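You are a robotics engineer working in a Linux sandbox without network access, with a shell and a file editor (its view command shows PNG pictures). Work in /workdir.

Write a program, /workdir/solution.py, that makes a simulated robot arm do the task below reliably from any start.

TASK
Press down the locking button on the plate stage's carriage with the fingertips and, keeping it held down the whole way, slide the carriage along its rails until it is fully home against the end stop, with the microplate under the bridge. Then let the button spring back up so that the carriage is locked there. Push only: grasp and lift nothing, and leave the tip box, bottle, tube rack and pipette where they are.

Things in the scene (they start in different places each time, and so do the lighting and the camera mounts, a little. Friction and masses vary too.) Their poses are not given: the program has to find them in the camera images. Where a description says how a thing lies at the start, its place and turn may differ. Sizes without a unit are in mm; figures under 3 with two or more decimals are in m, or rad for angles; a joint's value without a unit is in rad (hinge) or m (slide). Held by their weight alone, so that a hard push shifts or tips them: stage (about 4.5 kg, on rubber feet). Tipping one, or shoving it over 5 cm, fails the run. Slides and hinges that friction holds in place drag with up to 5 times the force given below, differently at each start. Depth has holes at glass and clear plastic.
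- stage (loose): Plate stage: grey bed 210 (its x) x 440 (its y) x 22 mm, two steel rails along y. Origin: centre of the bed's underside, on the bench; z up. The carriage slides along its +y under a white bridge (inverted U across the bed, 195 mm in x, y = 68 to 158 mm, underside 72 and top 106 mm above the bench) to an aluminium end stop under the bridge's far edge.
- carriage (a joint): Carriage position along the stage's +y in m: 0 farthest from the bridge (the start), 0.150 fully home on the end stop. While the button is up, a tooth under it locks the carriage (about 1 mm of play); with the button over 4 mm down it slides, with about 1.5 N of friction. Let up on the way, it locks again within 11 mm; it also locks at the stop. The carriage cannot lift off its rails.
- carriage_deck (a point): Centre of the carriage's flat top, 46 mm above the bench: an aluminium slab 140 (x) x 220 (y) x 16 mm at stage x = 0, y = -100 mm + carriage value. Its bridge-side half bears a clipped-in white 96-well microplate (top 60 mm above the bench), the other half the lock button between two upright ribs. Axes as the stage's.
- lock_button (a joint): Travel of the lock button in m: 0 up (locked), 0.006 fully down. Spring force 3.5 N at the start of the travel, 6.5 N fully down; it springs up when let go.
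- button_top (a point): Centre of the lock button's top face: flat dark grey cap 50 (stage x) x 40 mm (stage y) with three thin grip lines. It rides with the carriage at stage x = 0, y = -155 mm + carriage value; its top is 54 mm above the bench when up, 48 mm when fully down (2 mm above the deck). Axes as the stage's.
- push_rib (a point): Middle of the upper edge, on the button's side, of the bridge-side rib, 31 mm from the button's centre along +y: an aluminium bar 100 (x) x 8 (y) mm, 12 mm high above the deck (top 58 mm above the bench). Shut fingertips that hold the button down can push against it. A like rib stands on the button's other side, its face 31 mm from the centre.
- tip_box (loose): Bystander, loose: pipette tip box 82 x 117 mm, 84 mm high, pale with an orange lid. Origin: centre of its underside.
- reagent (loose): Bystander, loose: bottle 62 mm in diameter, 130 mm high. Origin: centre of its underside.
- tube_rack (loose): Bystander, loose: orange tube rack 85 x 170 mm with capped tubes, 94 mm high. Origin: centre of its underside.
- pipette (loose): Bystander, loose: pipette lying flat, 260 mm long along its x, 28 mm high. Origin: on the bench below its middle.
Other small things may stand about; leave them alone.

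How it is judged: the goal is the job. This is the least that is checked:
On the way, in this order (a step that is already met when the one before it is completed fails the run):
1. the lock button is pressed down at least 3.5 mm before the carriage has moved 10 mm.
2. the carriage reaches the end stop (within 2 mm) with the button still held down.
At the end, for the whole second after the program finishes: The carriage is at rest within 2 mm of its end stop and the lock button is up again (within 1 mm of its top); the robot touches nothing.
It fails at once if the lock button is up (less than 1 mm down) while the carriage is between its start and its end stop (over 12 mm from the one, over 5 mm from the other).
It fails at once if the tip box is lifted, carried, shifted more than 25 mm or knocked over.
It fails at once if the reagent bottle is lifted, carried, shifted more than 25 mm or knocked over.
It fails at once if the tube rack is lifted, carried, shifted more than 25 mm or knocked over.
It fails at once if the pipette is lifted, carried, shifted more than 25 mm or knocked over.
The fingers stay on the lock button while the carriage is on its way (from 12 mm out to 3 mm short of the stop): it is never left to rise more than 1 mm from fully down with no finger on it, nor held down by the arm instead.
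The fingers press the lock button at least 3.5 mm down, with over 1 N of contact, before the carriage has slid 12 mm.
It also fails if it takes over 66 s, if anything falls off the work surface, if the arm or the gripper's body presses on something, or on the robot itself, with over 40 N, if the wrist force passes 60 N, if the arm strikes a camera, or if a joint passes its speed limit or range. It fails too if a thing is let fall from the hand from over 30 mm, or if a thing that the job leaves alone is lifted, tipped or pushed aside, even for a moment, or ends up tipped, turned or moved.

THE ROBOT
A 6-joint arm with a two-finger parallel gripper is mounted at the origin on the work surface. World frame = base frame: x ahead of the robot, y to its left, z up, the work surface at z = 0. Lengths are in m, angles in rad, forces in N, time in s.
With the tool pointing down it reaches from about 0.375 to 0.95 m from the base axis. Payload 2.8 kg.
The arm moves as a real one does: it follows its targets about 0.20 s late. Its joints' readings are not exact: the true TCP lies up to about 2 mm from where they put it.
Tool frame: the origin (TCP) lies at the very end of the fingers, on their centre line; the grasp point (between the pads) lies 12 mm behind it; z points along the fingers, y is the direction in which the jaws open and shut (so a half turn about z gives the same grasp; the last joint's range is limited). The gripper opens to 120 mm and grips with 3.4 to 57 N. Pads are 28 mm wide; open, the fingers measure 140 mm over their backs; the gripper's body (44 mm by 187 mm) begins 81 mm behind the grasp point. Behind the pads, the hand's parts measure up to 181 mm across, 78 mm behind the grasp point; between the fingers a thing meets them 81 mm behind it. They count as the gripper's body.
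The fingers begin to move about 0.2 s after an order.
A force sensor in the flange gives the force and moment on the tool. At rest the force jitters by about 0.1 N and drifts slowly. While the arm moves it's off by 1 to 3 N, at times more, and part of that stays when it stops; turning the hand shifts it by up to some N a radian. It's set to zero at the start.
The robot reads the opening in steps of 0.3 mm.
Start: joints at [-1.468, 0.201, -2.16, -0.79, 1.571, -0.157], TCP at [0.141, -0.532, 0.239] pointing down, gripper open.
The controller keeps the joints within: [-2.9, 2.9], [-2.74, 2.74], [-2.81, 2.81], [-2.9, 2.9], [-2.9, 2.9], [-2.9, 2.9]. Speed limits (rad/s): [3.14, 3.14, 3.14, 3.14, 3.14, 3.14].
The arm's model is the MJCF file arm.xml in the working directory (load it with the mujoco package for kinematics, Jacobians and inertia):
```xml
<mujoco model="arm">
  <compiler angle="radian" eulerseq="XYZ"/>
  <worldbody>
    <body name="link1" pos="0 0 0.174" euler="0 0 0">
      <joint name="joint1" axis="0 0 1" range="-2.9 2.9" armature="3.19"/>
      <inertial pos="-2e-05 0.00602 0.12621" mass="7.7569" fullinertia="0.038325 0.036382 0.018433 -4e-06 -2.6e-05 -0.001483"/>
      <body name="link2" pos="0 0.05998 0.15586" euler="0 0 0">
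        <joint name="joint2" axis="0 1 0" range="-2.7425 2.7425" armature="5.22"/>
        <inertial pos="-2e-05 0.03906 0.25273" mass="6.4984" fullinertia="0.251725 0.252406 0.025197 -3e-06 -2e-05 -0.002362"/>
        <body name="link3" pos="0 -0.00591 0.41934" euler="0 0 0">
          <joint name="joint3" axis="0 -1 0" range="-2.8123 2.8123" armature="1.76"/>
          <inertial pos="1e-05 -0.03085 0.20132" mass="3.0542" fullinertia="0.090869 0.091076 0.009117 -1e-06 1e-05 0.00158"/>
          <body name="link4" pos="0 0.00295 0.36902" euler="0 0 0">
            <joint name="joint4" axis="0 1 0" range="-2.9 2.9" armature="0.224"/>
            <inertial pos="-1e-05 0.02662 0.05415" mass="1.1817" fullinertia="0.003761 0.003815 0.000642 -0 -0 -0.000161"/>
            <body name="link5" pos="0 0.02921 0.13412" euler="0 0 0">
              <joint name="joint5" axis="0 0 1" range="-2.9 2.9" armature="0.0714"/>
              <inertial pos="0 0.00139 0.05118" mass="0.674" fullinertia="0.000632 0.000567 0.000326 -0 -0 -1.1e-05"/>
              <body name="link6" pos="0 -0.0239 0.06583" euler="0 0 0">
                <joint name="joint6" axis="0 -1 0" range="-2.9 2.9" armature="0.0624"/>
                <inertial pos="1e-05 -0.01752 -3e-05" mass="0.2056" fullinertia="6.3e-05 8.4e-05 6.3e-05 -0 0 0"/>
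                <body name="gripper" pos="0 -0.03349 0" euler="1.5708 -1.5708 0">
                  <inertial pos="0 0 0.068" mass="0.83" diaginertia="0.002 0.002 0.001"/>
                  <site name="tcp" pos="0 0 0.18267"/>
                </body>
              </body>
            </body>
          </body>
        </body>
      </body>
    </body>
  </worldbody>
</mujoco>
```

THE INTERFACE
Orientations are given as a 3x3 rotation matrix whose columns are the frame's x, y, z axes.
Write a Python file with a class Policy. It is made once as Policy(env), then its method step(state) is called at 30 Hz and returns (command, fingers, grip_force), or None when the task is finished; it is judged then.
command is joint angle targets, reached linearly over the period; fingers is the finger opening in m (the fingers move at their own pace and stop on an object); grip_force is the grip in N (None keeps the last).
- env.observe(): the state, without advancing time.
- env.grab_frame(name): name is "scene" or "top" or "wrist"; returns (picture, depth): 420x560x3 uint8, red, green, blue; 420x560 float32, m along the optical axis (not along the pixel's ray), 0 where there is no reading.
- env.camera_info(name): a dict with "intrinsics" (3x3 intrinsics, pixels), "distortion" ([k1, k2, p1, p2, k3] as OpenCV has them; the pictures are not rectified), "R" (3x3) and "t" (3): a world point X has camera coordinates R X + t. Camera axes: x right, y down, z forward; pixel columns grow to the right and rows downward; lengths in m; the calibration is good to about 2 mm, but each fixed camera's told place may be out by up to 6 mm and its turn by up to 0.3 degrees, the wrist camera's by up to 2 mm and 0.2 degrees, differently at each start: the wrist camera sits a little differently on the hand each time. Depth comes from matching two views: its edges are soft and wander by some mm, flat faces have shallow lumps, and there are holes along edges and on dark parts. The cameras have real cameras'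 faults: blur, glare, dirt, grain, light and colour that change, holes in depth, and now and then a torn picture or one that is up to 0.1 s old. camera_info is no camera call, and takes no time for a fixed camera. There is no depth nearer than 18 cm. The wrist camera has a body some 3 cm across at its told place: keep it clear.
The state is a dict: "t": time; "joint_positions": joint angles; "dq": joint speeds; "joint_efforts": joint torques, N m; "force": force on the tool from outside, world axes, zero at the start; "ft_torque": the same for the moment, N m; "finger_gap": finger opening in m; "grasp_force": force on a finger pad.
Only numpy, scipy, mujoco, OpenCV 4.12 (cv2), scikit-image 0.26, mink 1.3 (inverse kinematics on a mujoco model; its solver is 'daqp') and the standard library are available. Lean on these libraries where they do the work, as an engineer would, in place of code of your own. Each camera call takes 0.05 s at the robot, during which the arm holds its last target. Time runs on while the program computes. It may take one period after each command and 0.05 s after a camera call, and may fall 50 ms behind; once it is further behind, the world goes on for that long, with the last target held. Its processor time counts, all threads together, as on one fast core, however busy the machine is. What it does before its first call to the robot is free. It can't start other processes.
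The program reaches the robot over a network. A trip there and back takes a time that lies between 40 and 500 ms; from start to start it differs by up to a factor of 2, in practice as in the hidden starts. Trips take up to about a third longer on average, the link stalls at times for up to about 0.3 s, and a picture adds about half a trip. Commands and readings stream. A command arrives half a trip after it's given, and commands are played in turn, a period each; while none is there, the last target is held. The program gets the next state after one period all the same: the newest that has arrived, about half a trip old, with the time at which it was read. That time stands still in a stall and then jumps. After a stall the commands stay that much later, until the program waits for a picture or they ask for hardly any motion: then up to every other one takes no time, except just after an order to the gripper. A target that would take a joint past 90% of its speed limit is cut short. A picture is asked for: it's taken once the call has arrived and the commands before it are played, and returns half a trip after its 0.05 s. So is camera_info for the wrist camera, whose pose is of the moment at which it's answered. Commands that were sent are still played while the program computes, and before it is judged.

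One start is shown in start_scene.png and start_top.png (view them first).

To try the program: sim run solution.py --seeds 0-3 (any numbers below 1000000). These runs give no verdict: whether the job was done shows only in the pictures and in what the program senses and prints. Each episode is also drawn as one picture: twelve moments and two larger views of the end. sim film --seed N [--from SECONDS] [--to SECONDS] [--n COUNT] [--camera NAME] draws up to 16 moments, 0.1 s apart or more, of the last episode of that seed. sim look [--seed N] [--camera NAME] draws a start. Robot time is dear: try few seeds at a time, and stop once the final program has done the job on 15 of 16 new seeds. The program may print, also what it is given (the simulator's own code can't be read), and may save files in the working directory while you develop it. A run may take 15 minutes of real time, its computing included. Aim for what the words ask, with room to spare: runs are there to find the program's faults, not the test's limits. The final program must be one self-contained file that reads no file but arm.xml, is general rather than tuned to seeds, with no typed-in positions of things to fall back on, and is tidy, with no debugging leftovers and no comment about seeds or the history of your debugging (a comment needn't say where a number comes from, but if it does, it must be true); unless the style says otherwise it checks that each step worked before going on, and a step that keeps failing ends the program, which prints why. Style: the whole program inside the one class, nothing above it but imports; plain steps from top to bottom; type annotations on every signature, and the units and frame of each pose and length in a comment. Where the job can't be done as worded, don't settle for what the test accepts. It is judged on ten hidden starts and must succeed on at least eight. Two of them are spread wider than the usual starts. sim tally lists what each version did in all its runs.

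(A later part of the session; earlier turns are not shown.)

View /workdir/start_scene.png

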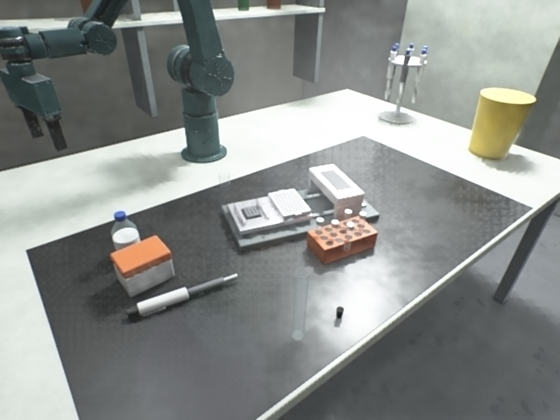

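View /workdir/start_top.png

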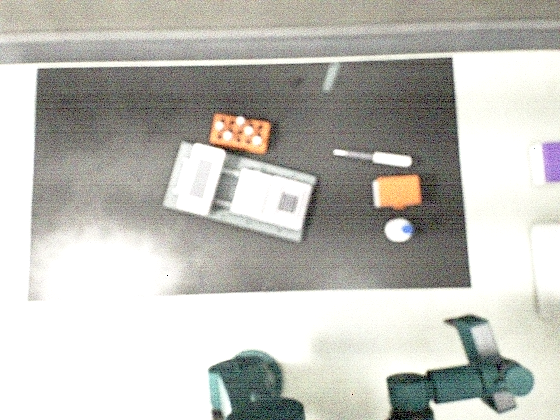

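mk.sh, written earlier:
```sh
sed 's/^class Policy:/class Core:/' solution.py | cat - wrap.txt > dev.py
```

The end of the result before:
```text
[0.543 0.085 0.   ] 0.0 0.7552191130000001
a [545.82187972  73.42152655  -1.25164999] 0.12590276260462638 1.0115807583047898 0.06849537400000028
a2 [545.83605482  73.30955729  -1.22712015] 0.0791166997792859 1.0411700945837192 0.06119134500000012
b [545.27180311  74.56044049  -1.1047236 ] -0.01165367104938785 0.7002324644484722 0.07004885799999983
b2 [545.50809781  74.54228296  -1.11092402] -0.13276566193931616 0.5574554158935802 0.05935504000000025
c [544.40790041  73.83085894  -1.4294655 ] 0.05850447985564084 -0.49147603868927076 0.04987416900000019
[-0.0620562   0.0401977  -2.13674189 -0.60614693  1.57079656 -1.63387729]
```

```bash
cd /workdir; sh mk.sh; sim run dev.py --seeds 1;  sim run dev.py --seeds 3
cat > pl.py <<'E'
import pickle,glob,sys,numpy as np,mujoco
np.set_printoptions(precision=1,suppress=True,linewidth=220,floatmode='fixed',sign=' ')
m=mujoco.MjModel.from_xml_path('arm.xml');D=mujoco.MjData(m)
fn=sys.argv[1];k=int(sys.argv[2]) if len(sys.argv)>2 else 10
if fn.lstrip('-').isdigit(): fn=sorted(glob.glob('data/r_*'))[int(fn)]
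d=pickle.load(open(fn,'rb'))
for i,l in enumerate(d['log']):
    if i%k==0 and l['ph'] in('press_button','slide_home','release_button') and l['tg'][2]<.066:
        st=l['st'];D.qpos[:]=st['joint_positions'];mujoco.mj_forward(m,D)
        print(l['ph'][:3],'%.1f'%st['t'],'tg',l['tg']*1e3,'tcp',l['tcp']*1e3,'F',l['f'],'lead',l['lead'][:4]*1e3,'tau',(st['joint_efforts']-D.qfrc_bias)[:4])
E
python pl.py -2 12; echo; python pl.py -1 12
```

```text
seed 1: ran (49.93 s, 0.69 s of it while the program computed)
  peaks (forces smoothed over 0.04 s; joint_speed as a share of its limit): {'wrist_N': 20.88, 'joint_speed': 0.36}
  printed:
    look 3.7 [546.1  74.9  -1. ] -0.02 0.0 0.6
    look 6.6 [544.9  73.7  -1.4] -0.02 0.0 0.4
    Pressed 6.1 mm with 11.0 N.
    End stop felt with 14.7 N.
    look 47.7 [545.   73.6  -1.1] -0.02 151.9 0.3
    Carriage seen at 151.9 mm, button 0.3 mm down.
    Done: the carriage is home and locked.
    /workdir/data/r_1799214844.12_545.pkl
seed 1 drawn, picture: /workdir/pics/film_3_1.png
1 run
seed 3: ran (50.06 s, 0.69 s of it while the program computed)
  peaks (forces smoothed over 0.04 s; joint_speed as a share of its limit): {'wrist_N': 20.59, 'joint_speed': 0.37}
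  printed:
    look 4.3 [455.2 125.4   2.1] 18.6 0.0 0.8
    look 7.2 [455.4 124.4   1.1] 18.6 0.0 0.5
    Pressed 6.0 mm with 11.1 N.
    End stop felt with 14.9 N.
    look 47.7 [454.5 125.5   1.2] 18.6 151.6 0.4
    Carriage seen at 151.6 mm, button 0.4 mm down.
    Done: the carriage is home and locked.
    /workdir/data/r_1799214921.63_454.pkl
seed 3 drawn, picture: /workdir/pics/film_4_3.png
1 run
pre 9.6 tg [   0.0 -144.0   65.5] tcp [  -0.3 -143.9   66.0] F [ 0.3 -0.2  0.2] lead [ 0.0  0.0  0.0  0.0] tau [-10.0  17.5  -3.2  -3.0]
pre 10.0 tg [   0.0 -144.0   63.9] tcp [  -0.4 -143.9   65.6] F [-0.0 -0.2  0.4] lead [ 0.0  0.0  0.0  0.0] tau [-10.0  17.9  -0.7  -3.0]
pre 10.3 tg [   0.0 -144.0   62.3] tcp [  -0.6 -143.8   64.2] F [ 0.5 -0.7  0.4] lead [ 0.0  0.0  0.0  0.0] tau [-10.0  17.7   2.5  -3.0]
pre 10.8 tg [   0.0 -144.0   60.7] tcp [  -0.8 -143.8   62.4] F [ 0.9 -0.5  0.3] lead [ 0.0  0.0  0.0  0.0] tau [-10.0  17.7   7.1  -3.0]
pre 11.2 tg [   0.0 -144.0   59.1] tcp [  -0.1 -144.0   61.2] F [ 0.8 -0.1  0.3] lead [ 0.0  0.0  0.0  0.0] tau [-10.0  17.7   7.8  -3.0]
pre 11.5 tg [   0.0 -144.0   57.5] tcp [  -0.0 -144.0   59.9] F [ 1.0 -0.8  0.2] lead [ 0.0  0.0  0.0  0.0] tau [-10.0  17.7   7.8  -3.0]
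pre 12.0 tg [   0.0 -144.0   55.9] tcp [   0.0 -144.0   58.0] F [ 0.4 -1.2 -0.1] lead [ 0.0  0.0  0.0  0.0] tau [-10.0  17.7   7.8  -3.0]
pre 12.3 tg [   0.0 -144.0   54.3] tcp [   0.0 -144.0   56.5] F [ 0.5 -0.9  0.4] lead [ 0.0  0.0  0.0  0.0] tau [-9.9 17.7  7.8 -3.0]
pre 12.7 tg [   0.0 -144.0   52.7] tcp [   0.0 -144.0   55.0] F [-0.1  0.0  1.5] lead [ 0.0  0.0  0.0  0.0] tau [-9.9 17.7  7.8 -3.0]
pre 13.2 tg [   0.0 -144.0   51.4] tcp [   0.1 -144.0   53.4] F [-1.5  0.1  4.6] lead [ 0.0  0.0  0.0 -0.0] tau [-10.1  19.3   8.2  -2.6]
pre 13.6 tg [   0.0 -144.0   50.2] tcp [   0.1 -144.0   51.9] F [-1.9  0.6  5.7] lead [ 0.0  0.0  0.0 -0.0] tau [-10.3  19.3   8.2  -2.7]
pre 13.9 tg [   0.0 -144.0   49.0] tcp [   0.1 -144.0   50.8] F [-2.4  1.0  4.9] lead [ 0.0  0.0  0.0 -0.0] tau [-10.2  19.5   8.3  -2.7]
pre 14.4 tg [  -0.1 -144.0   48.5] tcp [   0.1 -144.0   49.5] F [-3.1  0.9  5.9] lead [-0.2  0.0 -1.0 -0.0] tau [-10.2  19.7   8.3  -2.7]
pre 14.8 tg [  -0.2 -144.0   48.3] tcp [   0.1 -144.0   48.8] F [-3.2  0.9  6.2] lead [-0.2  0.0 -2.9 -0.0] tau [-10.8  19.8   6.5  -2.6]
pre 15.1 tg [  -0.3 -144.0   48.1] tcp [   0.1 -144.0   48.6] F [-3.6  0.9  6.9] lead [-0.2  0.0 -4.9 -0.0] tau [-10.9  20.0   3.5  -2.6]
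pre 15.5 tg [  -0.4 -144.0   47.9] tcp [   0.1 -144.0   48.6] F [-5.1  1.3  8.7] lead [-0.2  0.0 -6.9 -0.0] tau [-11.1  20.7  -0.9  -2.6]
pre 16.0 tg [  -0.6 -144.0   47.8] tcp [   0.2 -144.0   48.6] F [-6.6  1.8 10.2] lead [-0.2  0.0 -6.9 -0.0] tau [-11.3  21.1  -6.0  -2.6]
sli 16.4 tg [  -0.8 -144.0   47.7] tcp [   0.2 -144.0   48.6] F [-7.4  1.8 11.1] lead [ 0.1  0.0 -6.9 -0.0] tau [-11.6  21.3  -7.0  -2.6]
sli 16.8 tg [  -1.1 -143.2   47.6] tcp [   0.1 -144.0   48.6] F [-6.5  1.3 10.2] lead [ 4.6  0.0 -6.9 -0.0] tau [-10.6  21.1  -6.8  -2.4]
sli 17.1 tg [  -1.3 -141.5   47.5] tcp [   0.1 -144.0   48.6] F [-5.5  1.0  9.2] lead [ 4.6  0.0 -6.9 -0.0] tau [ 3.0 21.0 -7.2 -2.4]
sli 17.5 tg [  -1.4 -139.5   47.4] tcp [   0.1 -144.0   48.6] F [-2.9  0.3  6.8] lead [ 4.6  0.0 -6.9 -0.0] tau [11.7 21.3 -7.8 -2.4]
sli 18.0 tg [  -1.5 -138.4   47.2] tcp [   0.1 -143.8   48.9] F [-2.6 -3.1  6.7] lead [ 4.6  0.0 -6.9 -0.0] tau [12.1 22.5 -8.4 -2.1]
sli 18.4 tg [  -1.6 -137.3   47.0] tcp [   0.1 -143.8   49.0] F [-2.5 -5.7  6.6] lead [ 4.6  0.0 -6.9 -0.0] tau [13.2 20.6 -8.7 -2.0]
sli 18.7 tg [  -1.6 -136.1   46.8] tcp [   0.4 -143.0   48.9] F [-1.3 -6.1  6.3] lead [ 4.6  0.0 -6.9 -0.0] tau [13.2 20.7 -9.8 -1.8]
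sli 19.2 tg [  -1.7 -135.0   46.5] tcp [   0.7 -141.9   48.9] F [-1.0 -6.9  6.5] lead [ 4.6  0.0 -6.9 -0.0] tau [ 13.4  20.8 -10.8  -1.7]
sli 19.6 tg [  -1.7 -133.9   46.3] tcp [   0.9 -141.0   48.9] F [ 0.3 -7.3  6.1] lead [ 4.6  0.0 -6.9 -0.0] tau [ 13.4  21.1 -10.1  -1.4]
sli 20.0 tg [  -1.7 -132.8   46.1] tcp [   1.0 -139.8   48.8] F [ 0.2 -7.5  5.9] lead [ 4.6  0.0 -6.9 -0.0] tau [ 13.5  21.1 -10.2  -1.3]
sli 20.4 tg [  -1.7 -131.7   45.9] tcp [   1.1 -138.8   48.6] F [ 0.1 -7.1  5.7] lead [ 4.6  0.0 -6.9 -0.0] tau [ 13.5  21.3 -10.2  -1.3]
sli 20.8 tg [  -1.7 -130.5   45.7] tcp [   1.2 -138.0   48.5] F [-0.2 -8.4  7.2] lead [ 4.6  0.0 -6.9 -0.0] tau [ 13.9  21.6 -10.3  -1.2]
sli 21.2 tg [  -1.7 -128.8   45.5] tcp [   1.2 -137.0   48.5] F [-1.1 -8.4  8.7] lead [ 4.6  0.0 -6.9 -0.0] tau [ 14.0  22.3 -10.1  -1.1]
sli 21.6 tg [  -1.7 -126.1   45.4] tcp [   1.2 -135.7   48.5] F [-2.0 -7.7 10.4] lead [ 4.6  0.0 -6.9 -0.0] tau [ 14.0  22.8 -10.0  -1.0]
sli 22.0 tg [  -1.8 -122.5   45.3] tcp [   1.3 -133.7   48.5] F [-2.8 -7.5 11.1] lead [ 4.6 -0.3 -6.9 -0.0] tau [ 14.1  23.0 -10.0  -0.9]
sli 22.4 tg [  -1.9 -117.9   45.3] tcp [   1.3 -130.3   48.4] F [-2.6 -7.5 12.0] lead [ 4.6 -1.1 -6.9 -0.0] tau [ 14.1  22.2 -10.0  -0.9]
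sli 22.8 tg [  -2.0 -112.4   45.2] tcp [   1.3 -126.1   48.4] F [-2.7 -7.1 12.5] lead [ 4.6 -3.2 -6.9 -0.0] tau [ 14.2  19.0 -10.0  -0.8]
sli 23.2 tg [  -2.1 -106.8   45.2] tcp [   1.3 -121.0   48.4] F [-3.5 -6.8 13.6] lead [ 4.6 -5.9 -6.9 -0.0] tau [ 14.2  10.9 -10.0  -0.7]
sli 23.6 tg [  -2.2 -101.2   45.3] tcp [   1.4 -115.1   48.4] F [-3.3 -6.9 14.2] lead [ 4.6 -7.8 -6.9 -0.0] tau [ 14.1  -0.6 -10.0  -0.6]
sli 24.0 tg [ -2.3 -95.6  45.3] tcp [   1.4 -109.9   48.4] F [-3.2 -7.4 14.6] lead [ 4.6 -7.8 -6.9 -0.0] tau [ 14.1 -10.3 -10.1  -0.5]
sli 24.3 tg [ -2.4 -90.0  45.4] tcp [   1.4 -104.5   48.4] F [-3.8 -7.4 16.1] lead [ 4.6 -7.8 -6.9 -0.0] tau [ 14.1 -12.1 -10.2  -0.4]
sli 24.8 tg [ -2.5 -84.4  45.5] tcp [  1.4 -98.3  48.4] F [-2.2 -6.9 13.3] lead [ 4.6 -7.8 -6.9 -0.0] tau [ 14.0 -10.7 -10.3  -0.4]
sli 25.1 tg [ -2.6 -78.8  45.4] tcp [  1.4 -92.9  48.5] F [-0.5 -7.3 12.0] lead [ 4.6 -7.5 -6.9 -0.0] tau [ 14.0 -11.0 -10.6  -0.7]
sli 25.6 tg [ -2.6 -73.2  45.4] tcp [  1.4 -86.9  48.5] F [-0.7 -7.4 11.7] lead [ 4.6 -6.7 -6.9 -0.0] tau [ 14.0 -10.0 -10.7  -0.9]
sli 26.0 tg [ -2.6 -67.6  45.4] tcp [  1.4 -81.2  48.4] F [-0.9 -6.9 12.2] lead [ 4.6 -5.7 -6.3  0.1] tau [ 14.0  -6.8 -10.7  -1.0]
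sli 26.4 tg [ -2.6 -62.0  45.3] tcp [  1.5 -75.6  48.5] F [-0.6 -7.5 11.6] lead [ 4.6 -4.4 -4.4  0.9] tau [14.0 -2.6 -9.7 -0.6]
sli 26.8 tg [ -2.7 -56.4  45.3] tcp [  1.5 -70.1  48.5] F [-0.9 -7.8 12.3] lead [ 4.6 -2.5 -1.4  2.6] tau [14.0  2.4 -6.5 -0.1]
sli 27.2 tg [ -2.7 -50.8  45.3] tcp [  1.5 -64.4  48.5] F [-0.1 -7.6 10.9] lead [ 4.6 -0.1  0.0  6.0] tau [13.9 10.5 -0.8  0.7]
sli 27.6 tg [ -2.7 -45.4  45.2] tcp [  1.5 -59.4  48.5] F [ 0.5 -7.5  9.6] lead [ 4.6  0.0  0.0  8.5] tau [ 14.0  18.4   4.1   2.5]
sli 27.9 tg [ -2.6 -40.7  45.0] tcp [  1.5 -54.2  48.5] F [ 1.5 -6.8  8.4] lead [ 4.6  0.0  0.0  8.5] tau [ 13.9  23.6   4.1   4.7]
sli 28.4 tg [ -2.6 -37.6  44.9] tcp [  1.5 -48.7  48.5] F [ 2.0 -7.7  8.1] lead [ 4.6  0.0  0.0  8.5] tau [ 13.9  25.7   4.7   4.9]
sli 28.8 tg [ -2.5 -34.8  44.8] tcp [  1.6 -44.8  48.4] F [-0.9 -7.5 12.2] lead [ 4.6  0.0  0.0  8.5] tau [ 13.7  24.1   4.8   5.0]
sli 29.2 tg [ -2.6 -30.9  44.8] tcp [  1.6 -42.0  48.4] F [-1.5 -6.6 13.8] lead [ 4.6  0.0  0.0  8.5] tau [ 13.8  24.5   5.0   5.2]
sli 29.6 tg [ -2.7 -26.1  44.9] tcp [  1.7 -38.5  48.4] F [-2.0 -7.2 14.6] lead [ 4.6  0.0  0.0  8.5] tau [ 13.9  24.4   5.2   5.5]
sli 30.0 tg [ -2.7 -20.6  44.9] tcp [  1.7 -34.2  48.4] F [-2.0 -7.4 14.1] lead [ 4.6  0.0  0.0  8.5] tau [ 13.9  24.3   5.0   5.2]
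sli 30.4 tg [ -2.8 -15.0  44.9] tcp [  1.7 -28.8  48.5] F [-1.1 -6.8 13.0] lead [ 4.6  0.0  0.0  8.5] tau [ 13.9  24.7   4.9   5.2]
sli 30.7 tg [-2.8 -9.4 44.9] tcp [  1.7 -24.1  48.5] F [-0.5 -6.9 12.0] lead [ 4.6  0.0  0.0  8.5] tau [ 13.9  25.3   4.7   5.1]
sli 31.2 tg [-2.8 -4.9 44.8] tcp [  1.7 -17.5  48.5] F [ 0.2 -7.4 10.3] lead [ 4.6  0.0  0.0  8.5] tau [ 13.9  23.4   4.7   5.0]
sli 31.6 tg [-2.8 -1.9 44.8] tcp [  1.8 -12.6  48.4] F [-1.4 -7.8 13.5] lead [ 4.6  0.0  0.0  8.5] tau [ 13.8  24.2   4.9   5.2]
sli 31.9 tg [-2.9  0.0 44.9] tcp [ 1.8 -8.9 48.4] F [-2.0 -6.8 14.0] lead [ 4.6 -0.0  0.0  8.5] tau [ 13.7  24.5   4.9   5.2]
sli 32.4 tg [-2.9  1.4 44.9] tcp [ 1.8 -6.3 48.4] F [-1.5 -7.4 14.2] lead [ 4.6 -0.2  0.0  8.5] tau [ 13.7  24.3   4.8   5.2]
sli 32.8 tg [-3.0  2.3 44.9] tcp [ 1.8 -4.6 48.4] F [-1.4 -7.5 13.7] lead [ 4.6 -0.6  0.0  8.5] tau [ 13.8  23.5   4.7   5.2]
sli 33.2 tg [-3.0  3.1 44.9] tcp [ 1.8 -3.3 48.5] F [-0.9 -7.6 12.7] lead [ 4.6 -0.2  0.0  8.5] tau [ 13.8  21.9   4.6   5.2]
sli 33.6 tg [-3.0  3.9 44.9] tcp [ 1.8 -2.5 48.5] F [-0.6 -7.4 12.4] lead [ 4.6  0.0  0.0  8.5] tau [ 13.8  23.4   4.5   5.2]
sli 33.9 tg [-3.0  4.7 44.9] tcp [ 1.8 -1.8 48.5] F [-0.3 -7.5 11.5] lead [ 4.6  0.0  0.0  8.5] tau [ 13.8  24.6   4.5   5.1]
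sli 34.4 tg [-3.0  5.5 44.8] tcp [ 1.7 -0.9 48.5] F [ 0.1 -7.8 11.3] lead [ 4.6  0.0  0.0  8.5] tau [ 13.9  25.2   4.5   5.1]
sli 34.8 tg [-3.0  6.3 44.8] tcp [ 1.8 -0.1 48.5] F [ 0.3 -7.7 11.1] lead [ 4.6  0.0  0.0  8.5] tau [ 13.9  26.1   4.5   5.0]
sli 35.1 tg [-3.0  7.1 44.7] tcp [  1.8   0.6  48.5] F [ 0.7 -7.7 10.8] lead [ 4.6  0.0  0.0  8.5] tau [ 13.9  26.9   4.6   5.0]
sli 35.5 tg [-3.0  7.9 44.7] tcp [  1.8   1.4  48.4] F [-1.6 -7.6 14.7] lead [ 4.6 -0.7  0.0  8.5] tau [ 13.8  24.7   4.7   5.1]
sli 35.9 tg [-3.1  8.7 44.8] tcp [  1.8   2.2  48.4] F [-1.7 -7.2 15.0] lead [ 4.6 -2.2  0.0  8.5] tau [ 13.7  22.6   4.7   5.3]
sli 36.4 tg [-3.1  9.5 44.8] tcp [  1.8   3.1  48.4] F [-1.5 -7.2 14.2] lead [ 4.6 -3.3  0.0  8.5] tau [ 13.7  16.0   4.7   5.5]
sli 36.8 tg [-3.2 10.3 44.8] tcp [  1.8   3.9  48.5] F [-0.6 -7.7 12.8] lead [ 4.6 -3.1  0.0  8.5] tau [ 13.8  11.0   4.6   5.6]
sli 37.1 tg [-3.2 11.1 44.8] tcp [  1.8   4.7  48.5] F [ 0.0 -7.9 12.7] lead [ 4.6 -2.0  0.0  8.5] tau [ 13.8  11.3   4.5   5.2]
sli 37.6 tg [-3.2 11.9 44.8] tcp [  1.8   5.5  48.5] F [ 0.5 -7.7 12.0] lead [ 4.6 -0.7  0.0  8.5] tau [ 13.8  15.9   4.4   5.4]
sli 38.0 tg [-3.1 12.7 44.8] tcp [  1.8   6.3  48.5] F [ 0.3 -7.1 11.1] lead [ 4.6  0.0  0.0  8.5] tau [ 13.8  21.0   4.5   5.6]
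sli 38.3 tg [-3.1 13.5 44.7] tcp [  1.8   7.1  48.5] F [ 1.1 -7.5 11.3] lead [ 4.6  0.0  0.0  8.5] tau [ 13.8  25.4   4.4   5.2]
sli 38.8 tg [-3.1 14.3 44.6] tcp [  1.8   8.0  48.5] F [ 1.2 -7.3 11.1] lead [ 4.6  0.0  0.0  8.5] tau [ 13.9  26.5   4.6   5.3]
sli 39.1 tg [-3.0 15.1 44.6] tcp [  1.8   8.7  48.4] F [ 0.5 -7.3 11.8] lead [ 4.6  0.0  0.0  8.5] tau [ 13.7  24.6   4.8   5.4]
sli 39.6 tg [-3.1 15.9 44.6] tcp [  1.9   9.4  48.4] F [-1.5 -7.1 15.0] lead [ 4.6 -1.0  0.0  8.5] tau [ 13.7  24.8   4.9   5.6]
sli 40.0 tg [-3.1 16.7 44.7] tcp [  1.9  10.4  48.4] F [-1.7 -7.0 14.3] lead [ 4.6 -2.4  0.0  8.5] tau [ 13.7  20.9   5.0   5.8]
sli 40.4 tg [-3.2 17.5 44.7] tcp [  1.8  11.2  48.4] F [-1.9 -7.2 14.5] lead [ 4.6 -3.6  0.0  8.5] tau [ 13.6  15.1   4.7   5.5]
sli 40.8 tg [-3.2 18.3 44.8] tcp [  1.8  12.0  48.4] F [-0.9 -7.1 13.9] lead [ 4.6 -4.2  0.0  8.5] tau [ 13.7   9.8   4.7   5.7]
sli 41.2 tg [-3.2 19.1 44.8] tcp [  1.8  12.1  48.4] F [ 0.1 -8.0 13.6] lead [ 4.6 -3.9  0.0  8.5] tau [ 14.4   7.1   4.4   5.3]
sli 41.6 tg [-3.2 19.9 44.8] tcp [  1.8  12.2  48.4] F [-0.3 -9.2 13.8] lead [ 4.6 -3.7  0.0  8.5] tau [ 15.2   8.3   4.6   5.6]
sli 42.0 tg [-3.2 20.7 44.8] tcp [  1.8  12.2  48.4] F [ -0.1 -10.6  12.9] lead [ 4.6 -3.0  0.0  8.5] tau [ 15.9   9.2   4.4   5.2]
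sli 42.3 tg [-3.2 21.5 44.8] tcp [  1.8  12.3  48.4] F [ -0.4 -11.7  12.9] lead [ 4.6 -2.5  0.0  8.5] tau [ 16.6  11.7   4.6   5.4]
sli 42.8 tg [-3.2 22.3 44.8] tcp [  1.9  13.3  48.4] F [  0.0 -11.3  11.4] lead [ 4.6 -0.9  0.0  8.5] tau [ 16.3  14.3   4.6   5.6]
sli 43.1 tg [-3.3 23.1 44.7] tcp [  1.9  13.3  48.4] F [ -0.5 -13.2  11.7] lead [ 4.6  0.0  0.0  8.5] tau [ 17.2  19.9   4.6   5.2]
rel 43.6 tg [-3.3 23.8 45.0] tcp [  1.9  13.4  48.4] F [ -0.5 -14.7  11.5] lead [ 4.6 -7.8 -0.9  8.5] tau [ 18.0  25.6   4.9   5.4]
rel 44.0 tg [-3.3 23.8 48.2] tcp [  1.8  13.4  48.5] F [ -0.3 -16.4  11.3] lead [ 4.6 -7.8 -6.9  8.5] tau [ 18.7   4.1   3.4   5.1]
rel 44.4 tg [-3.3 23.8 51.4] tcp [  0.9  14.5  48.8] F [  8.6 -13.9  -1.8] lead [ 4.6 -7.8 -6.9  8.5] tau [ 19.0 -16.6  -9.4   4.3]
rel 44.8 tg [-3.3 23.8 54.6] tcp [  0.1  14.7  51.1] F [  6.9 -11.9  -5.4] lead [ 4.6 -7.8 -6.9  8.5] tau [ 19.0 -18.2 -10.2   3.7]
rel 45.1 tg [-3.3 23.8 57.8] tcp [-0.6 14.8 53.2] F [  6.4 -11.8  -5.3] lead [ 4.6 -7.8 -6.9  8.5] tau [ 19.0 -18.9  -9.7   3.3]
rel 45.6 tg [-3.3 23.8 61.0] tcp [-2.1 14.9 55.5] F [  7.2 -11.9  -9.1] lead [ 4.6 -7.8 -6.9  8.5] tau [ 17.3 -21.2  -8.7   2.6]

pre 10.5 tg [   0.0 -144.0   64.4] tcp [   0.1 -144.0   66.1] F [-0.3 -0.3 -0.4] lead [ 0.0  0.0  0.0  0.0] tau [-9.7 17.5 -7.7 -3.0]
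pre 10.9 tg [   0.0 -144.0   62.8] tcp [  -0.1 -144.0   65.0] F [-0.1 -0.4 -0.3] lead [ 0.0  0.0  0.0  0.0] tau [-9.6 17.6 -7.2 -3.0]
pre 11.3 tg [   0.0 -144.0   61.2] tcp [  -0.2 -143.9   63.4] F [-0.0 -0.3 -0.4] lead [ 0.0  0.0  0.0  0.0] tau [-9.6 17.6 -5.6 -3.0]
pre 11.7 tg [   0.0 -144.0   59.6] tcp [  -0.4 -143.8   61.7] F [-0.6 -0.2 -0.7] lead [ 0.0  0.0  0.0  0.0] tau [-9.5 17.6 -2.9 -3.0]
pre 12.0 tg [   0.0 -144.0   58.0] tcp [  -0.6 -143.7   60.1] F [ 0.1  0.0 -0.9] lead [ 0.0  0.0  0.0  0.0] tau [-9.4 17.6  0.5 -3.0]
pre 12.4 tg [   0.0 -144.0   56.4] tcp [  -0.8 -143.5   58.5] F [ 0.0 -0.6 -0.3] lead [ 0.0  0.0  0.0  0.0] tau [-9.4 17.6  5.5 -3.0]
pre 12.9 tg [   0.0 -144.0   54.8] tcp [  -0.1 -143.9   57.1] F [-0.4  0.2  0.1] lead [ 0.0  0.0  0.0  0.0] tau [-9.3 17.7  7.5 -3.0]
pre 13.2 tg [   0.0 -144.0   53.2] tcp [  -0.0 -144.0   55.8] F [-0.5  0.0 -0.6] lead [ 0.0  0.0  0.0  0.0] tau [-9.3 17.6  7.7 -3.0]
pre 13.7 tg [   0.0 -144.0   51.6] tcp [   0.0 -144.0   53.9] F [ 0.3  0.2 -0.9] lead [ 0.0  0.0  0.0  0.0] tau [-9.2 17.6  7.7 -3.0]
pre 14.1 tg [   0.0 -144.0   50.0] tcp [   0.0 -144.0   52.3] F [-0.1  0.4 -0.2] lead [ 0.0  0.0  0.0  0.0] tau [-9.1 17.6  7.8 -3.0]
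pre 14.4 tg [   0.0 -144.0   48.7] tcp [   0.1 -144.0   51.0] F [-1.4  0.5  3.3] lead [ 0.0  0.0  0.0 -0.2] tau [-9.2 19.1  7.9 -2.5]
pre 14.8 tg [   0.0 -144.0   47.5] tcp [   0.1 -144.0   49.4] F [-3.1  1.5  3.7] lead [ 0.0  0.0  0.0 -0.2] tau [-9.3 19.0  8.2 -2.7]
pre 15.2 tg [   0.0 -144.0   46.3] tcp [   0.1 -144.0   48.2] F [-3.2  1.1  4.8] lead [ 0.0  0.0  0.0 -0.2] tau [-9.3 19.1  8.3 -2.6]
pre 15.7 tg [  -0.1 -144.0   45.8] tcp [   0.1 -144.0   47.4] F [-2.7  1.1  5.3] lead [-0.3  0.0 -0.9 -0.2] tau [-9.3 19.4  8.4 -2.6]
pre 16.0 tg [  -0.1 -144.0   45.6] tcp [   0.1 -144.0   46.3] F [-2.5  0.7  6.3] lead [-0.3  0.0 -1.8 -0.2] tau [-9.9 19.4  8.0 -2.5]
pre 16.5 tg [  -0.3 -144.0   45.4] tcp [   0.1 -144.0   46.1] F [-4.9  1.8  9.5] lead [-0.3  0.0 -3.8 -0.2] tau [-10.7  20.5   5.4  -2.4]
sli 16.9 tg [  -0.4 -144.0   45.3] tcp [   0.1 -144.0   46.1] F [-6.1  2.6 11.1] lead [-0.3  0.0 -6.9 -0.2] tau [-11.0  21.1   1.8  -2.3]
sli 17.3 tg [  -0.6 -143.4   45.3] tcp [   0.2 -144.0   46.1] F [-6.8  3.1 12.2] lead [ 4.4 -0.2 -6.9 -0.2] tau [-11.4  21.3  -5.0  -2.4]
sli 17.6 tg [  -0.9 -141.8   45.3] tcp [   0.2 -144.0   46.1] F [-7.0  3.4 12.4] lead [ 4.4 -1.5 -6.9 -0.2] tau [-3.0 21.0 -7.1 -2.5]
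sli 18.1 tg [  -1.0 -139.6   45.2] tcp [   0.1 -144.0   46.2] F [-2.8  1.0  7.0] lead [ 4.4 -0.1 -6.9 -0.2] tau [ 9.8 15.9 -7.5 -2.3]
sli 18.5 tg [  -1.1 -138.4   44.9] tcp [   0.1 -143.9   46.7] F [-1.6 -3.2  6.1] lead [ 4.4  0.0 -6.9 -0.2] tau [11.6 18.6 -8.7 -1.9]
sli 18.9 tg [  -1.1 -137.3   44.7] tcp [   0.1 -143.8   47.0] F [-1.4 -5.1  5.4] lead [ 4.4  0.0 -6.9 -0.2] tau [12.6 23.2 -9.2 -1.7]
sli 19.2 tg [  -1.2 -136.2   44.5] tcp [   0.0 -143.7   46.9] F [-1.7 -6.9  5.4] lead [ 4.4  0.0 -6.9 -0.2] tau [13.6 20.7 -9.9 -1.4]
sli 19.7 tg [  -1.2 -135.1   44.2] tcp [   0.4 -142.5   46.8] F [-1.3 -7.1  5.5] lead [ 4.4  0.0 -6.9 -0.2] tau [ 13.3  20.9 -10.2  -1.2]
sli 20.1 tg [  -1.2 -134.0   44.0] tcp [   0.5 -141.7   46.7] F [-0.4 -6.4  6.3] lead [ 4.4  0.0 -6.9 -0.2] tau [ 13.4  21.0 -10.5  -1.1]
sli 20.5 tg [  -1.3 -132.8   43.8] tcp [   0.7 -140.5   46.6] F [-1.2 -6.9  5.0] lead [ 4.4  0.0 -6.9 -0.2] tau [ 13.3  21.1 -10.6  -1.0]
sli 20.9 tg [  -1.3 -131.7   43.5] tcp [   0.8 -139.3   46.4] F [-0.6 -7.0  5.3] lead [ 4.4  0.0 -6.9 -0.2] tau [ 13.5  21.2 -10.7  -1.0]
sli 21.3 tg [  -1.3 -130.6   43.3] tcp [   0.8 -138.3   46.2] F [-0.3 -7.2  5.8] lead [ 4.4  0.0 -6.9 -0.2] tau [ 13.3  21.2 -10.7  -0.9]
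sli 21.7 tg [  -1.3 -129.5   43.1] tcp [   0.8 -137.6   46.2] F [-0.8 -8.2  6.6] lead [ 4.4  0.0 -6.9 -0.2] tau [ 13.8  21.6 -10.9  -0.8]
sli 22.1 tg [  -1.3 -128.1   42.9] tcp [   0.9 -136.6   46.0] F [-0.6 -7.8  7.6] lead [ 4.4  0.0 -6.9 -0.2] tau [ 13.8  21.9 -10.8  -0.7]
sli 22.5 tg [  -1.4 -125.8   42.7] tcp [   0.9 -135.5   46.0] F [-1.9 -7.5  9.3] lead [ 4.4  0.0 -6.9 -0.2] tau [ 14.0  22.4 -10.7  -0.6]
sli 22.9 tg [  -1.4 -122.6   42.6] tcp [   0.9 -133.9   46.0] F [-1.9 -7.7  9.9] lead [ 4.4  0.0 -6.9 -0.2] tau [ 14.1  22.7 -10.7  -0.5]
sli 23.3 tg [  -1.5 -118.4   42.5] tcp [   0.9 -130.9   46.0] F [-2.1 -7.7 10.5] lead [ 4.4  0.0 -6.9 -0.2] tau [ 14.1  23.0 -10.7  -0.4]
sli 23.6 tg [  -1.6 -113.2   42.5] tcp [   1.0 -127.5   46.0] F [-2.5 -7.9 10.6] lead [ 4.4  0.0 -6.9 -0.2] tau [ 14.2  23.2 -10.6  -0.3]
sli 24.1 tg [  -1.7 -107.6   42.4] tcp [   1.0 -122.4   46.0] F [-2.9 -7.8 12.2] lead [ 4.4 -0.9 -6.9 -0.2] tau [ 14.3  23.4 -10.6  -0.2]
sli 24.5 tg [  -1.8 -102.0   42.4] tcp [   1.0 -116.8   46.0] F [-3.2 -7.9 12.6] lead [ 4.4 -1.9 -6.9 -0.2] tau [ 14.2  20.3 -10.5  -0.2]
sli 24.9 tg [ -1.9 -96.4  42.4] tcp [   1.0 -111.3   45.9] F [-3.6 -7.9 12.8] lead [ 4.4 -3.4 -6.9 -0.2] tau [ 14.2  16.1 -10.5  -0.1]
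sli 25.2 tg [ -2.0 -90.8  42.4] tcp [   1.1 -106.8   45.9] F [-3.6 -7.5 13.8] lead [ 4.4 -5.3 -6.9 -0.2] tau [ 14.2  10.8 -10.5  -0.0]
sli 25.7 tg [ -2.1 -85.2  42.4] tcp [   1.1 -100.1   45.9] F [-3.7 -8.1 14.1] lead [ 4.4 -7.5 -6.9 -0.2] tau [ 14.2   1.9 -10.6   0.1]
sli 26.1 tg [ -2.2 -79.6  42.5] tcp [  1.1 -94.9  45.9] F [-3.4 -8.0 13.7] lead [ 4.4 -7.8 -6.9 -0.2] tau [ 14.2  -6.5 -10.6   0.1]
sli 26.4 tg [ -2.3 -74.0  42.5] tcp [  1.1 -89.3  45.9] F [-3.0 -7.8 14.7] lead [ 4.4 -7.8 -6.9 -0.2] tau [ 14.1 -11.0 -10.7   0.2]
sli 26.9 tg [ -2.4 -68.4  42.6] tcp [  1.1 -83.5  45.9] F [-3.2 -8.4 15.1] lead [ 4.4 -7.8 -6.9 -0.2] tau [ 14.1 -12.0 -10.7   0.3]
sli 27.3 tg [ -2.5 -62.8  42.7] tcp [  1.2 -77.5  45.9] F [-3.2 -8.3 14.9] lead [ 4.4 -7.8 -6.9 -0.2] tau [ 14.1 -13.2 -10.8   0.4]
sli 27.7 tg [ -2.6 -57.2  42.7] tcp [  1.2 -72.1  46.0] F [-1.7 -8.2 11.7] lead [ 4.4 -7.3 -6.9 -0.2] tau [ 13.9 -10.9 -10.9   0.0]
sli 28.1 tg [ -2.6 -51.6  42.7] tcp [  1.2 -66.4  46.0] F [-1.7 -8.3 12.3] lead [ 4.4 -6.4 -6.9 -0.2] tau [ 13.9 -10.4 -11.0   0.1]
sli 28.5 tg [ -2.7 -46.0  42.6] tcp [  1.2 -60.7  46.0] F [-1.1 -7.9 12.4] lead [ 4.4 -5.7 -6.9 -0.2] tau [ 13.9  -6.3 -10.9   0.0]
sli 28.9 tg [ -2.7 -40.4  42.6] tcp [  1.2 -55.1  46.0] F [-1.1 -7.6 12.4] lead [ 4.4 -4.8 -6.9 -0.2] tau [ 13.9  -3.0 -10.8   0.0]
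sli 29.2 tg [ -2.7 -34.8  42.6] tcp [  1.2 -50.4  46.0] F [-1.3 -7.2 12.4] lead [ 4.4 -4.0 -6.9 -0.2] tau [ 13.9  -0.0 -10.8   0.0]
sli 29.7 tg [ -2.8 -29.2  42.6] tcp [  1.3 -43.8  46.0] F [-0.8 -8.0 12.9] lead [ 4.4 -3.7 -6.9 -0.2] tau [ 13.9   4.1 -10.7   0.0]
sli 30.1 tg [ -2.8 -23.6  42.6] tcp [  1.3 -38.6  46.0] F [-1.1 -8.0 13.5] lead [ 4.4 -3.9 -6.9 -0.2] tau [ 13.9   5.8 -10.6   0.0]
sli 30.4 tg [ -2.8 -18.0  42.6] tcp [  1.3 -33.2  46.0] F [-1.2 -8.5 12.8] lead [ 4.4 -3.8 -6.9 -0.2] tau [ 13.9   5.8 -10.6   0.0]
sli 30.9 tg [ -2.9 -12.4  42.6] tcp [  1.3 -27.3  46.0] F [-1.5 -7.6 13.7] lead [ 4.4 -3.5 -6.9 -0.2] tau [ 13.9   5.2 -10.5   0.0]
sli 31.2 tg [-2.9 -7.1 42.6] tcp [  1.3 -21.7  46.0] F [-1.3 -8.0 13.6] lead [ 4.4 -4.1 -6.9 -0.2] tau [ 13.8   7.2 -10.5  -0.0]
sli 31.7 tg [-3.0 -3.4 42.6] tcp [  1.4 -15.8  46.0] F [-1.5 -8.0 13.4] lead [ 4.4 -4.1 -6.9 -0.2] tau [ 13.8   5.1 -10.5  -0.0]
sli 32.0 tg [-3.0 -0.9 42.6] tcp [  1.4 -11.4  46.0] F [-0.6 -7.3 13.1] lead [ 4.4 -4.3 -6.9 -0.2] tau [ 13.7   4.8 -10.4  -0.0]
sli 32.5 tg [-3.1  0.7 42.6] tcp [ 1.4 -8.3 46.0] F [-2.0 -8.1 12.8] lead [ 4.4 -3.9 -6.9 -0.2] tau [ 13.7   3.8 -10.5   0.0]
sli 32.9 tg [-3.1  1.8 42.6] tcp [ 1.4 -6.3 46.0] F [-1.5 -8.0 13.5] lead [ 4.4 -4.0 -6.9 -0.2] tau [ 13.7   4.7 -10.5  -0.0]
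sli 33.2 tg [-3.2  2.6 42.7] tcp [ 1.4 -4.9 46.0] F [-0.7 -7.4 12.9] lead [ 4.4 -4.4 -6.9 -0.2] tau [ 13.7   5.4 -10.6  -0.0]
sli 33.6 tg [-3.2  3.4 42.6] tcp [ 1.4 -3.9 46.0] F [-0.7 -7.8 12.3] lead [ 4.4 -3.8 -6.9 -0.2] tau [ 13.6   3.3 -10.6  -0.0]
sli 34.1 tg [-3.2  4.2 42.6] tcp [ 1.4 -3.0 46.0] F [-0.6 -7.6 11.9] lead [ 4.4 -2.7 -6.9 -0.2] tau [ 13.6   5.4 -10.6  -0.0]
sli 34.4 tg [-3.2  5.0 42.6] tcp [ 1.4 -2.3 46.0] F [-0.1 -7.4 12.1] lead [ 4.4 -1.5 -6.9 -0.2] tau [ 13.7   9.6 -10.7  -0.1]
sli 34.9 tg [-3.2  5.8 42.5] tcp [ 1.4 -1.4 46.0] F [ 0.1 -7.7 11.5] lead [ 4.4  0.0 -6.9 -0.2] tau [ 13.6  15.4 -10.6  -0.1]
sli 35.2 tg [-3.2  6.6 42.5] tcp [ 1.4 -0.7 46.0] F [-0.1 -7.9 11.5] lead [ 4.4  0.0 -6.9 -0.2] tau [ 13.7  20.7 -10.6  -0.1]
sli 35.6 tg [-3.2  7.4 42.5] tcp [  1.4   0.1  46.0] F [-0.6 -7.9 12.2] lead [ 4.4  0.0 -6.9 -0.2] tau [ 13.6  22.8 -10.5  -0.1]
sli 36.0 tg [-3.2  8.2 42.4] tcp [  1.4   0.9  46.0] F [-0.2 -8.1 12.1] lead [ 4.4  0.0 -6.9 -0.2] tau [ 13.7  23.4 -10.5  -0.2]
sli 36.4 tg [-3.2  9.0 42.4] tcp [  1.4   1.7  46.0] F [-0.9 -7.5 11.9] lead [ 4.4  0.0 -6.9 -0.2] tau [ 13.6  23.7 -10.5  -0.2]
sli 36.9 tg [-3.3  9.8 42.4] tcp [  1.4   2.6  46.0] F [-0.6 -7.9 11.7] lead [ 4.4  0.0 -6.9 -0.2] tau [ 13.7  24.3 -10.5  -0.2]
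sli 37.3 tg [-3.3 10.6 42.3] tcp [  1.4   3.4  46.0] F [-0.0 -7.6 11.8] lead [ 4.4  0.0 -6.9 -0.2] tau [ 13.5  24.7 -10.5  -0.2]
sli 37.6 tg [-3.3 11.4 42.3] tcp [  1.4   4.2  46.0] F [ 0.4 -7.9 11.4] lead [ 4.4  0.0 -6.9 -0.2] tau [ 13.6  25.5 -10.4  -0.3]
sli 38.1 tg [-3.3 12.2 42.2] tcp [  1.4   5.1  46.0] F [-0.4 -7.6 11.3] lead [ 4.4  0.0 -6.9 -0.2] tau [ 13.6  26.1 -10.4  -0.3]
sli 38.4 tg [-3.3 13.0 42.2] tcp [  1.4   5.7  46.0] F [-1.3 -8.3 12.4] lead [ 4.4  0.0 -6.9 -0.2] tau [ 13.7  23.3 -10.3   0.0]
sli 38.9 tg [-3.4 13.8 42.2] tcp [  1.4   6.5  46.0] F [-1.9 -8.3 14.8] lead [ 4.4 -1.6 -6.9 -0.2] tau [ 13.7  24.1 -10.2   0.1]
sli 39.3 tg [-3.4 14.6 42.3] tcp [  1.4   7.4  46.0] F [-1.5 -7.9 15.3] lead [ 4.4 -4.0 -6.9  0.0] tau [ 13.7  18.1 -10.3   0.1]
sli 39.7 tg [-3.5 15.4 42.4] tcp [  1.4   8.2  46.0] F [-1.3 -7.5 15.4] lead [ 4.4 -6.5 -6.9  0.6] tau [ 13.6   8.6 -10.4   0.2]
sli 40.1 tg [-3.5 16.2 42.4] tcp [  1.4   8.9  46.0] F [-1.7 -7.9 15.3] lead [ 4.4 -7.8 -6.9  1.3] tau [ 13.7  -1.1 -10.5   0.5]
sli 40.5 tg [-3.6 17.0 42.5] tcp [  1.4   9.8  46.0] F [-1.4 -7.9 14.5] lead [ 4.4 -7.8 -6.9  1.5] tau [ 13.6  -9.8 -10.7   1.0]
sli 40.9 tg [-3.6 17.8 42.5] tcp [  1.4  10.6  46.0] F [-1.4 -7.6 14.8] lead [ 4.4 -7.8 -6.9  1.5] tau [ 13.6 -11.0 -10.8   1.3]
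sli 41.3 tg [-3.6 18.6 42.6] tcp [  1.4  11.5  46.0] F [-0.9 -7.9 14.5] lead [ 4.4 -7.8 -6.9  1.9] tau [ 13.6 -11.8 -10.9   1.2]
sli 41.7 tg [-3.6 19.4 42.6] tcp [  1.4  12.2  46.0] F [-0.2 -7.7 14.2] lead [ 4.4 -7.8 -6.9  2.4] tau [ 13.7 -12.6 -11.0   1.5]
sli 42.0 tg [-3.7 20.2 42.7] tcp [  1.4  12.2  46.0] F [ 0.2 -9.2 13.4] lead [ 4.4 -7.8 -6.9  2.7] tau [ 14.5 -13.1 -11.2   1.7]
sli 42.4 tg [-3.6 21.0 42.7] tcp [  1.4  12.2  46.0] F [  0.7 -10.8  12.1] lead [ 4.4 -7.3 -6.8  2.4] tau [ 15.2 -13.5 -11.4   2.0]
sli 42.9 tg [-3.6 21.8 42.6] tcp [  1.4  12.2  46.0] F [  1.4 -12.4  11.0] lead [ 4.4 -5.7 -6.0  1.5] tau [ 16.1 -12.1 -11.3   2.0]
sli 43.3 tg [-3.6 22.6 42.5] tcp [  1.4  12.2  46.1] F [  2.0 -14.0  10.6] lead [ 4.4 -2.8 -4.6  0.1] tau [ 16.8  -6.5 -10.1   1.5]
rel 43.7 tg [-3.5 23.0 44.1] tcp [  1.4  12.2  46.1] F [  2.1 -15.7   9.7] lead [ 4.4 -7.8 -6.9  8.3] tau [17.6  5.0 -7.6  0.6]
rel 44.1 tg [-3.5 23.0 47.3] tcp [  1.3  12.3  46.2] F [  2.3 -16.9   8.8] lead [ 4.4 -7.8 -6.9  8.3] tau [ 18.2 -13.5  -9.8   5.1]
rel 44.4 tg [-3.5 23.0 50.5] tcp [  0.3  13.4  47.2] F [  7.7 -14.9  -6.3] lead [ 4.4 -7.8 -6.9  8.3] tau [ 18.4 -17.8 -13.7   4.1]
rel 44.9 tg [-3.5 23.0 53.7] tcp [-0.7 13.5 50.0] F [  8.6 -14.9 -10.5] lead [ 4.4 -7.8 -6.9  8.3] tau [ 18.4 -19.1 -12.1   3.6]
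rel 45.3 tg [-3.5 23.0 56.9] tcp [-1.8 13.7 52.4] F [  7.7 -15.4 -12.9] lead [ 4.4 -7.8 -6.9  8.3] tau [ 18.4 -20.4 -11.3   3.0]
rel 45.7 tg [-7.4 25.6 60.3] tcp [-3.6 14.9 54.4] F [  5.1 -13.0 -14.2] lead [ 0.0  0.0  0.0  0.0] tau [ 16.3 -21.8  -9.2   2.2]
```

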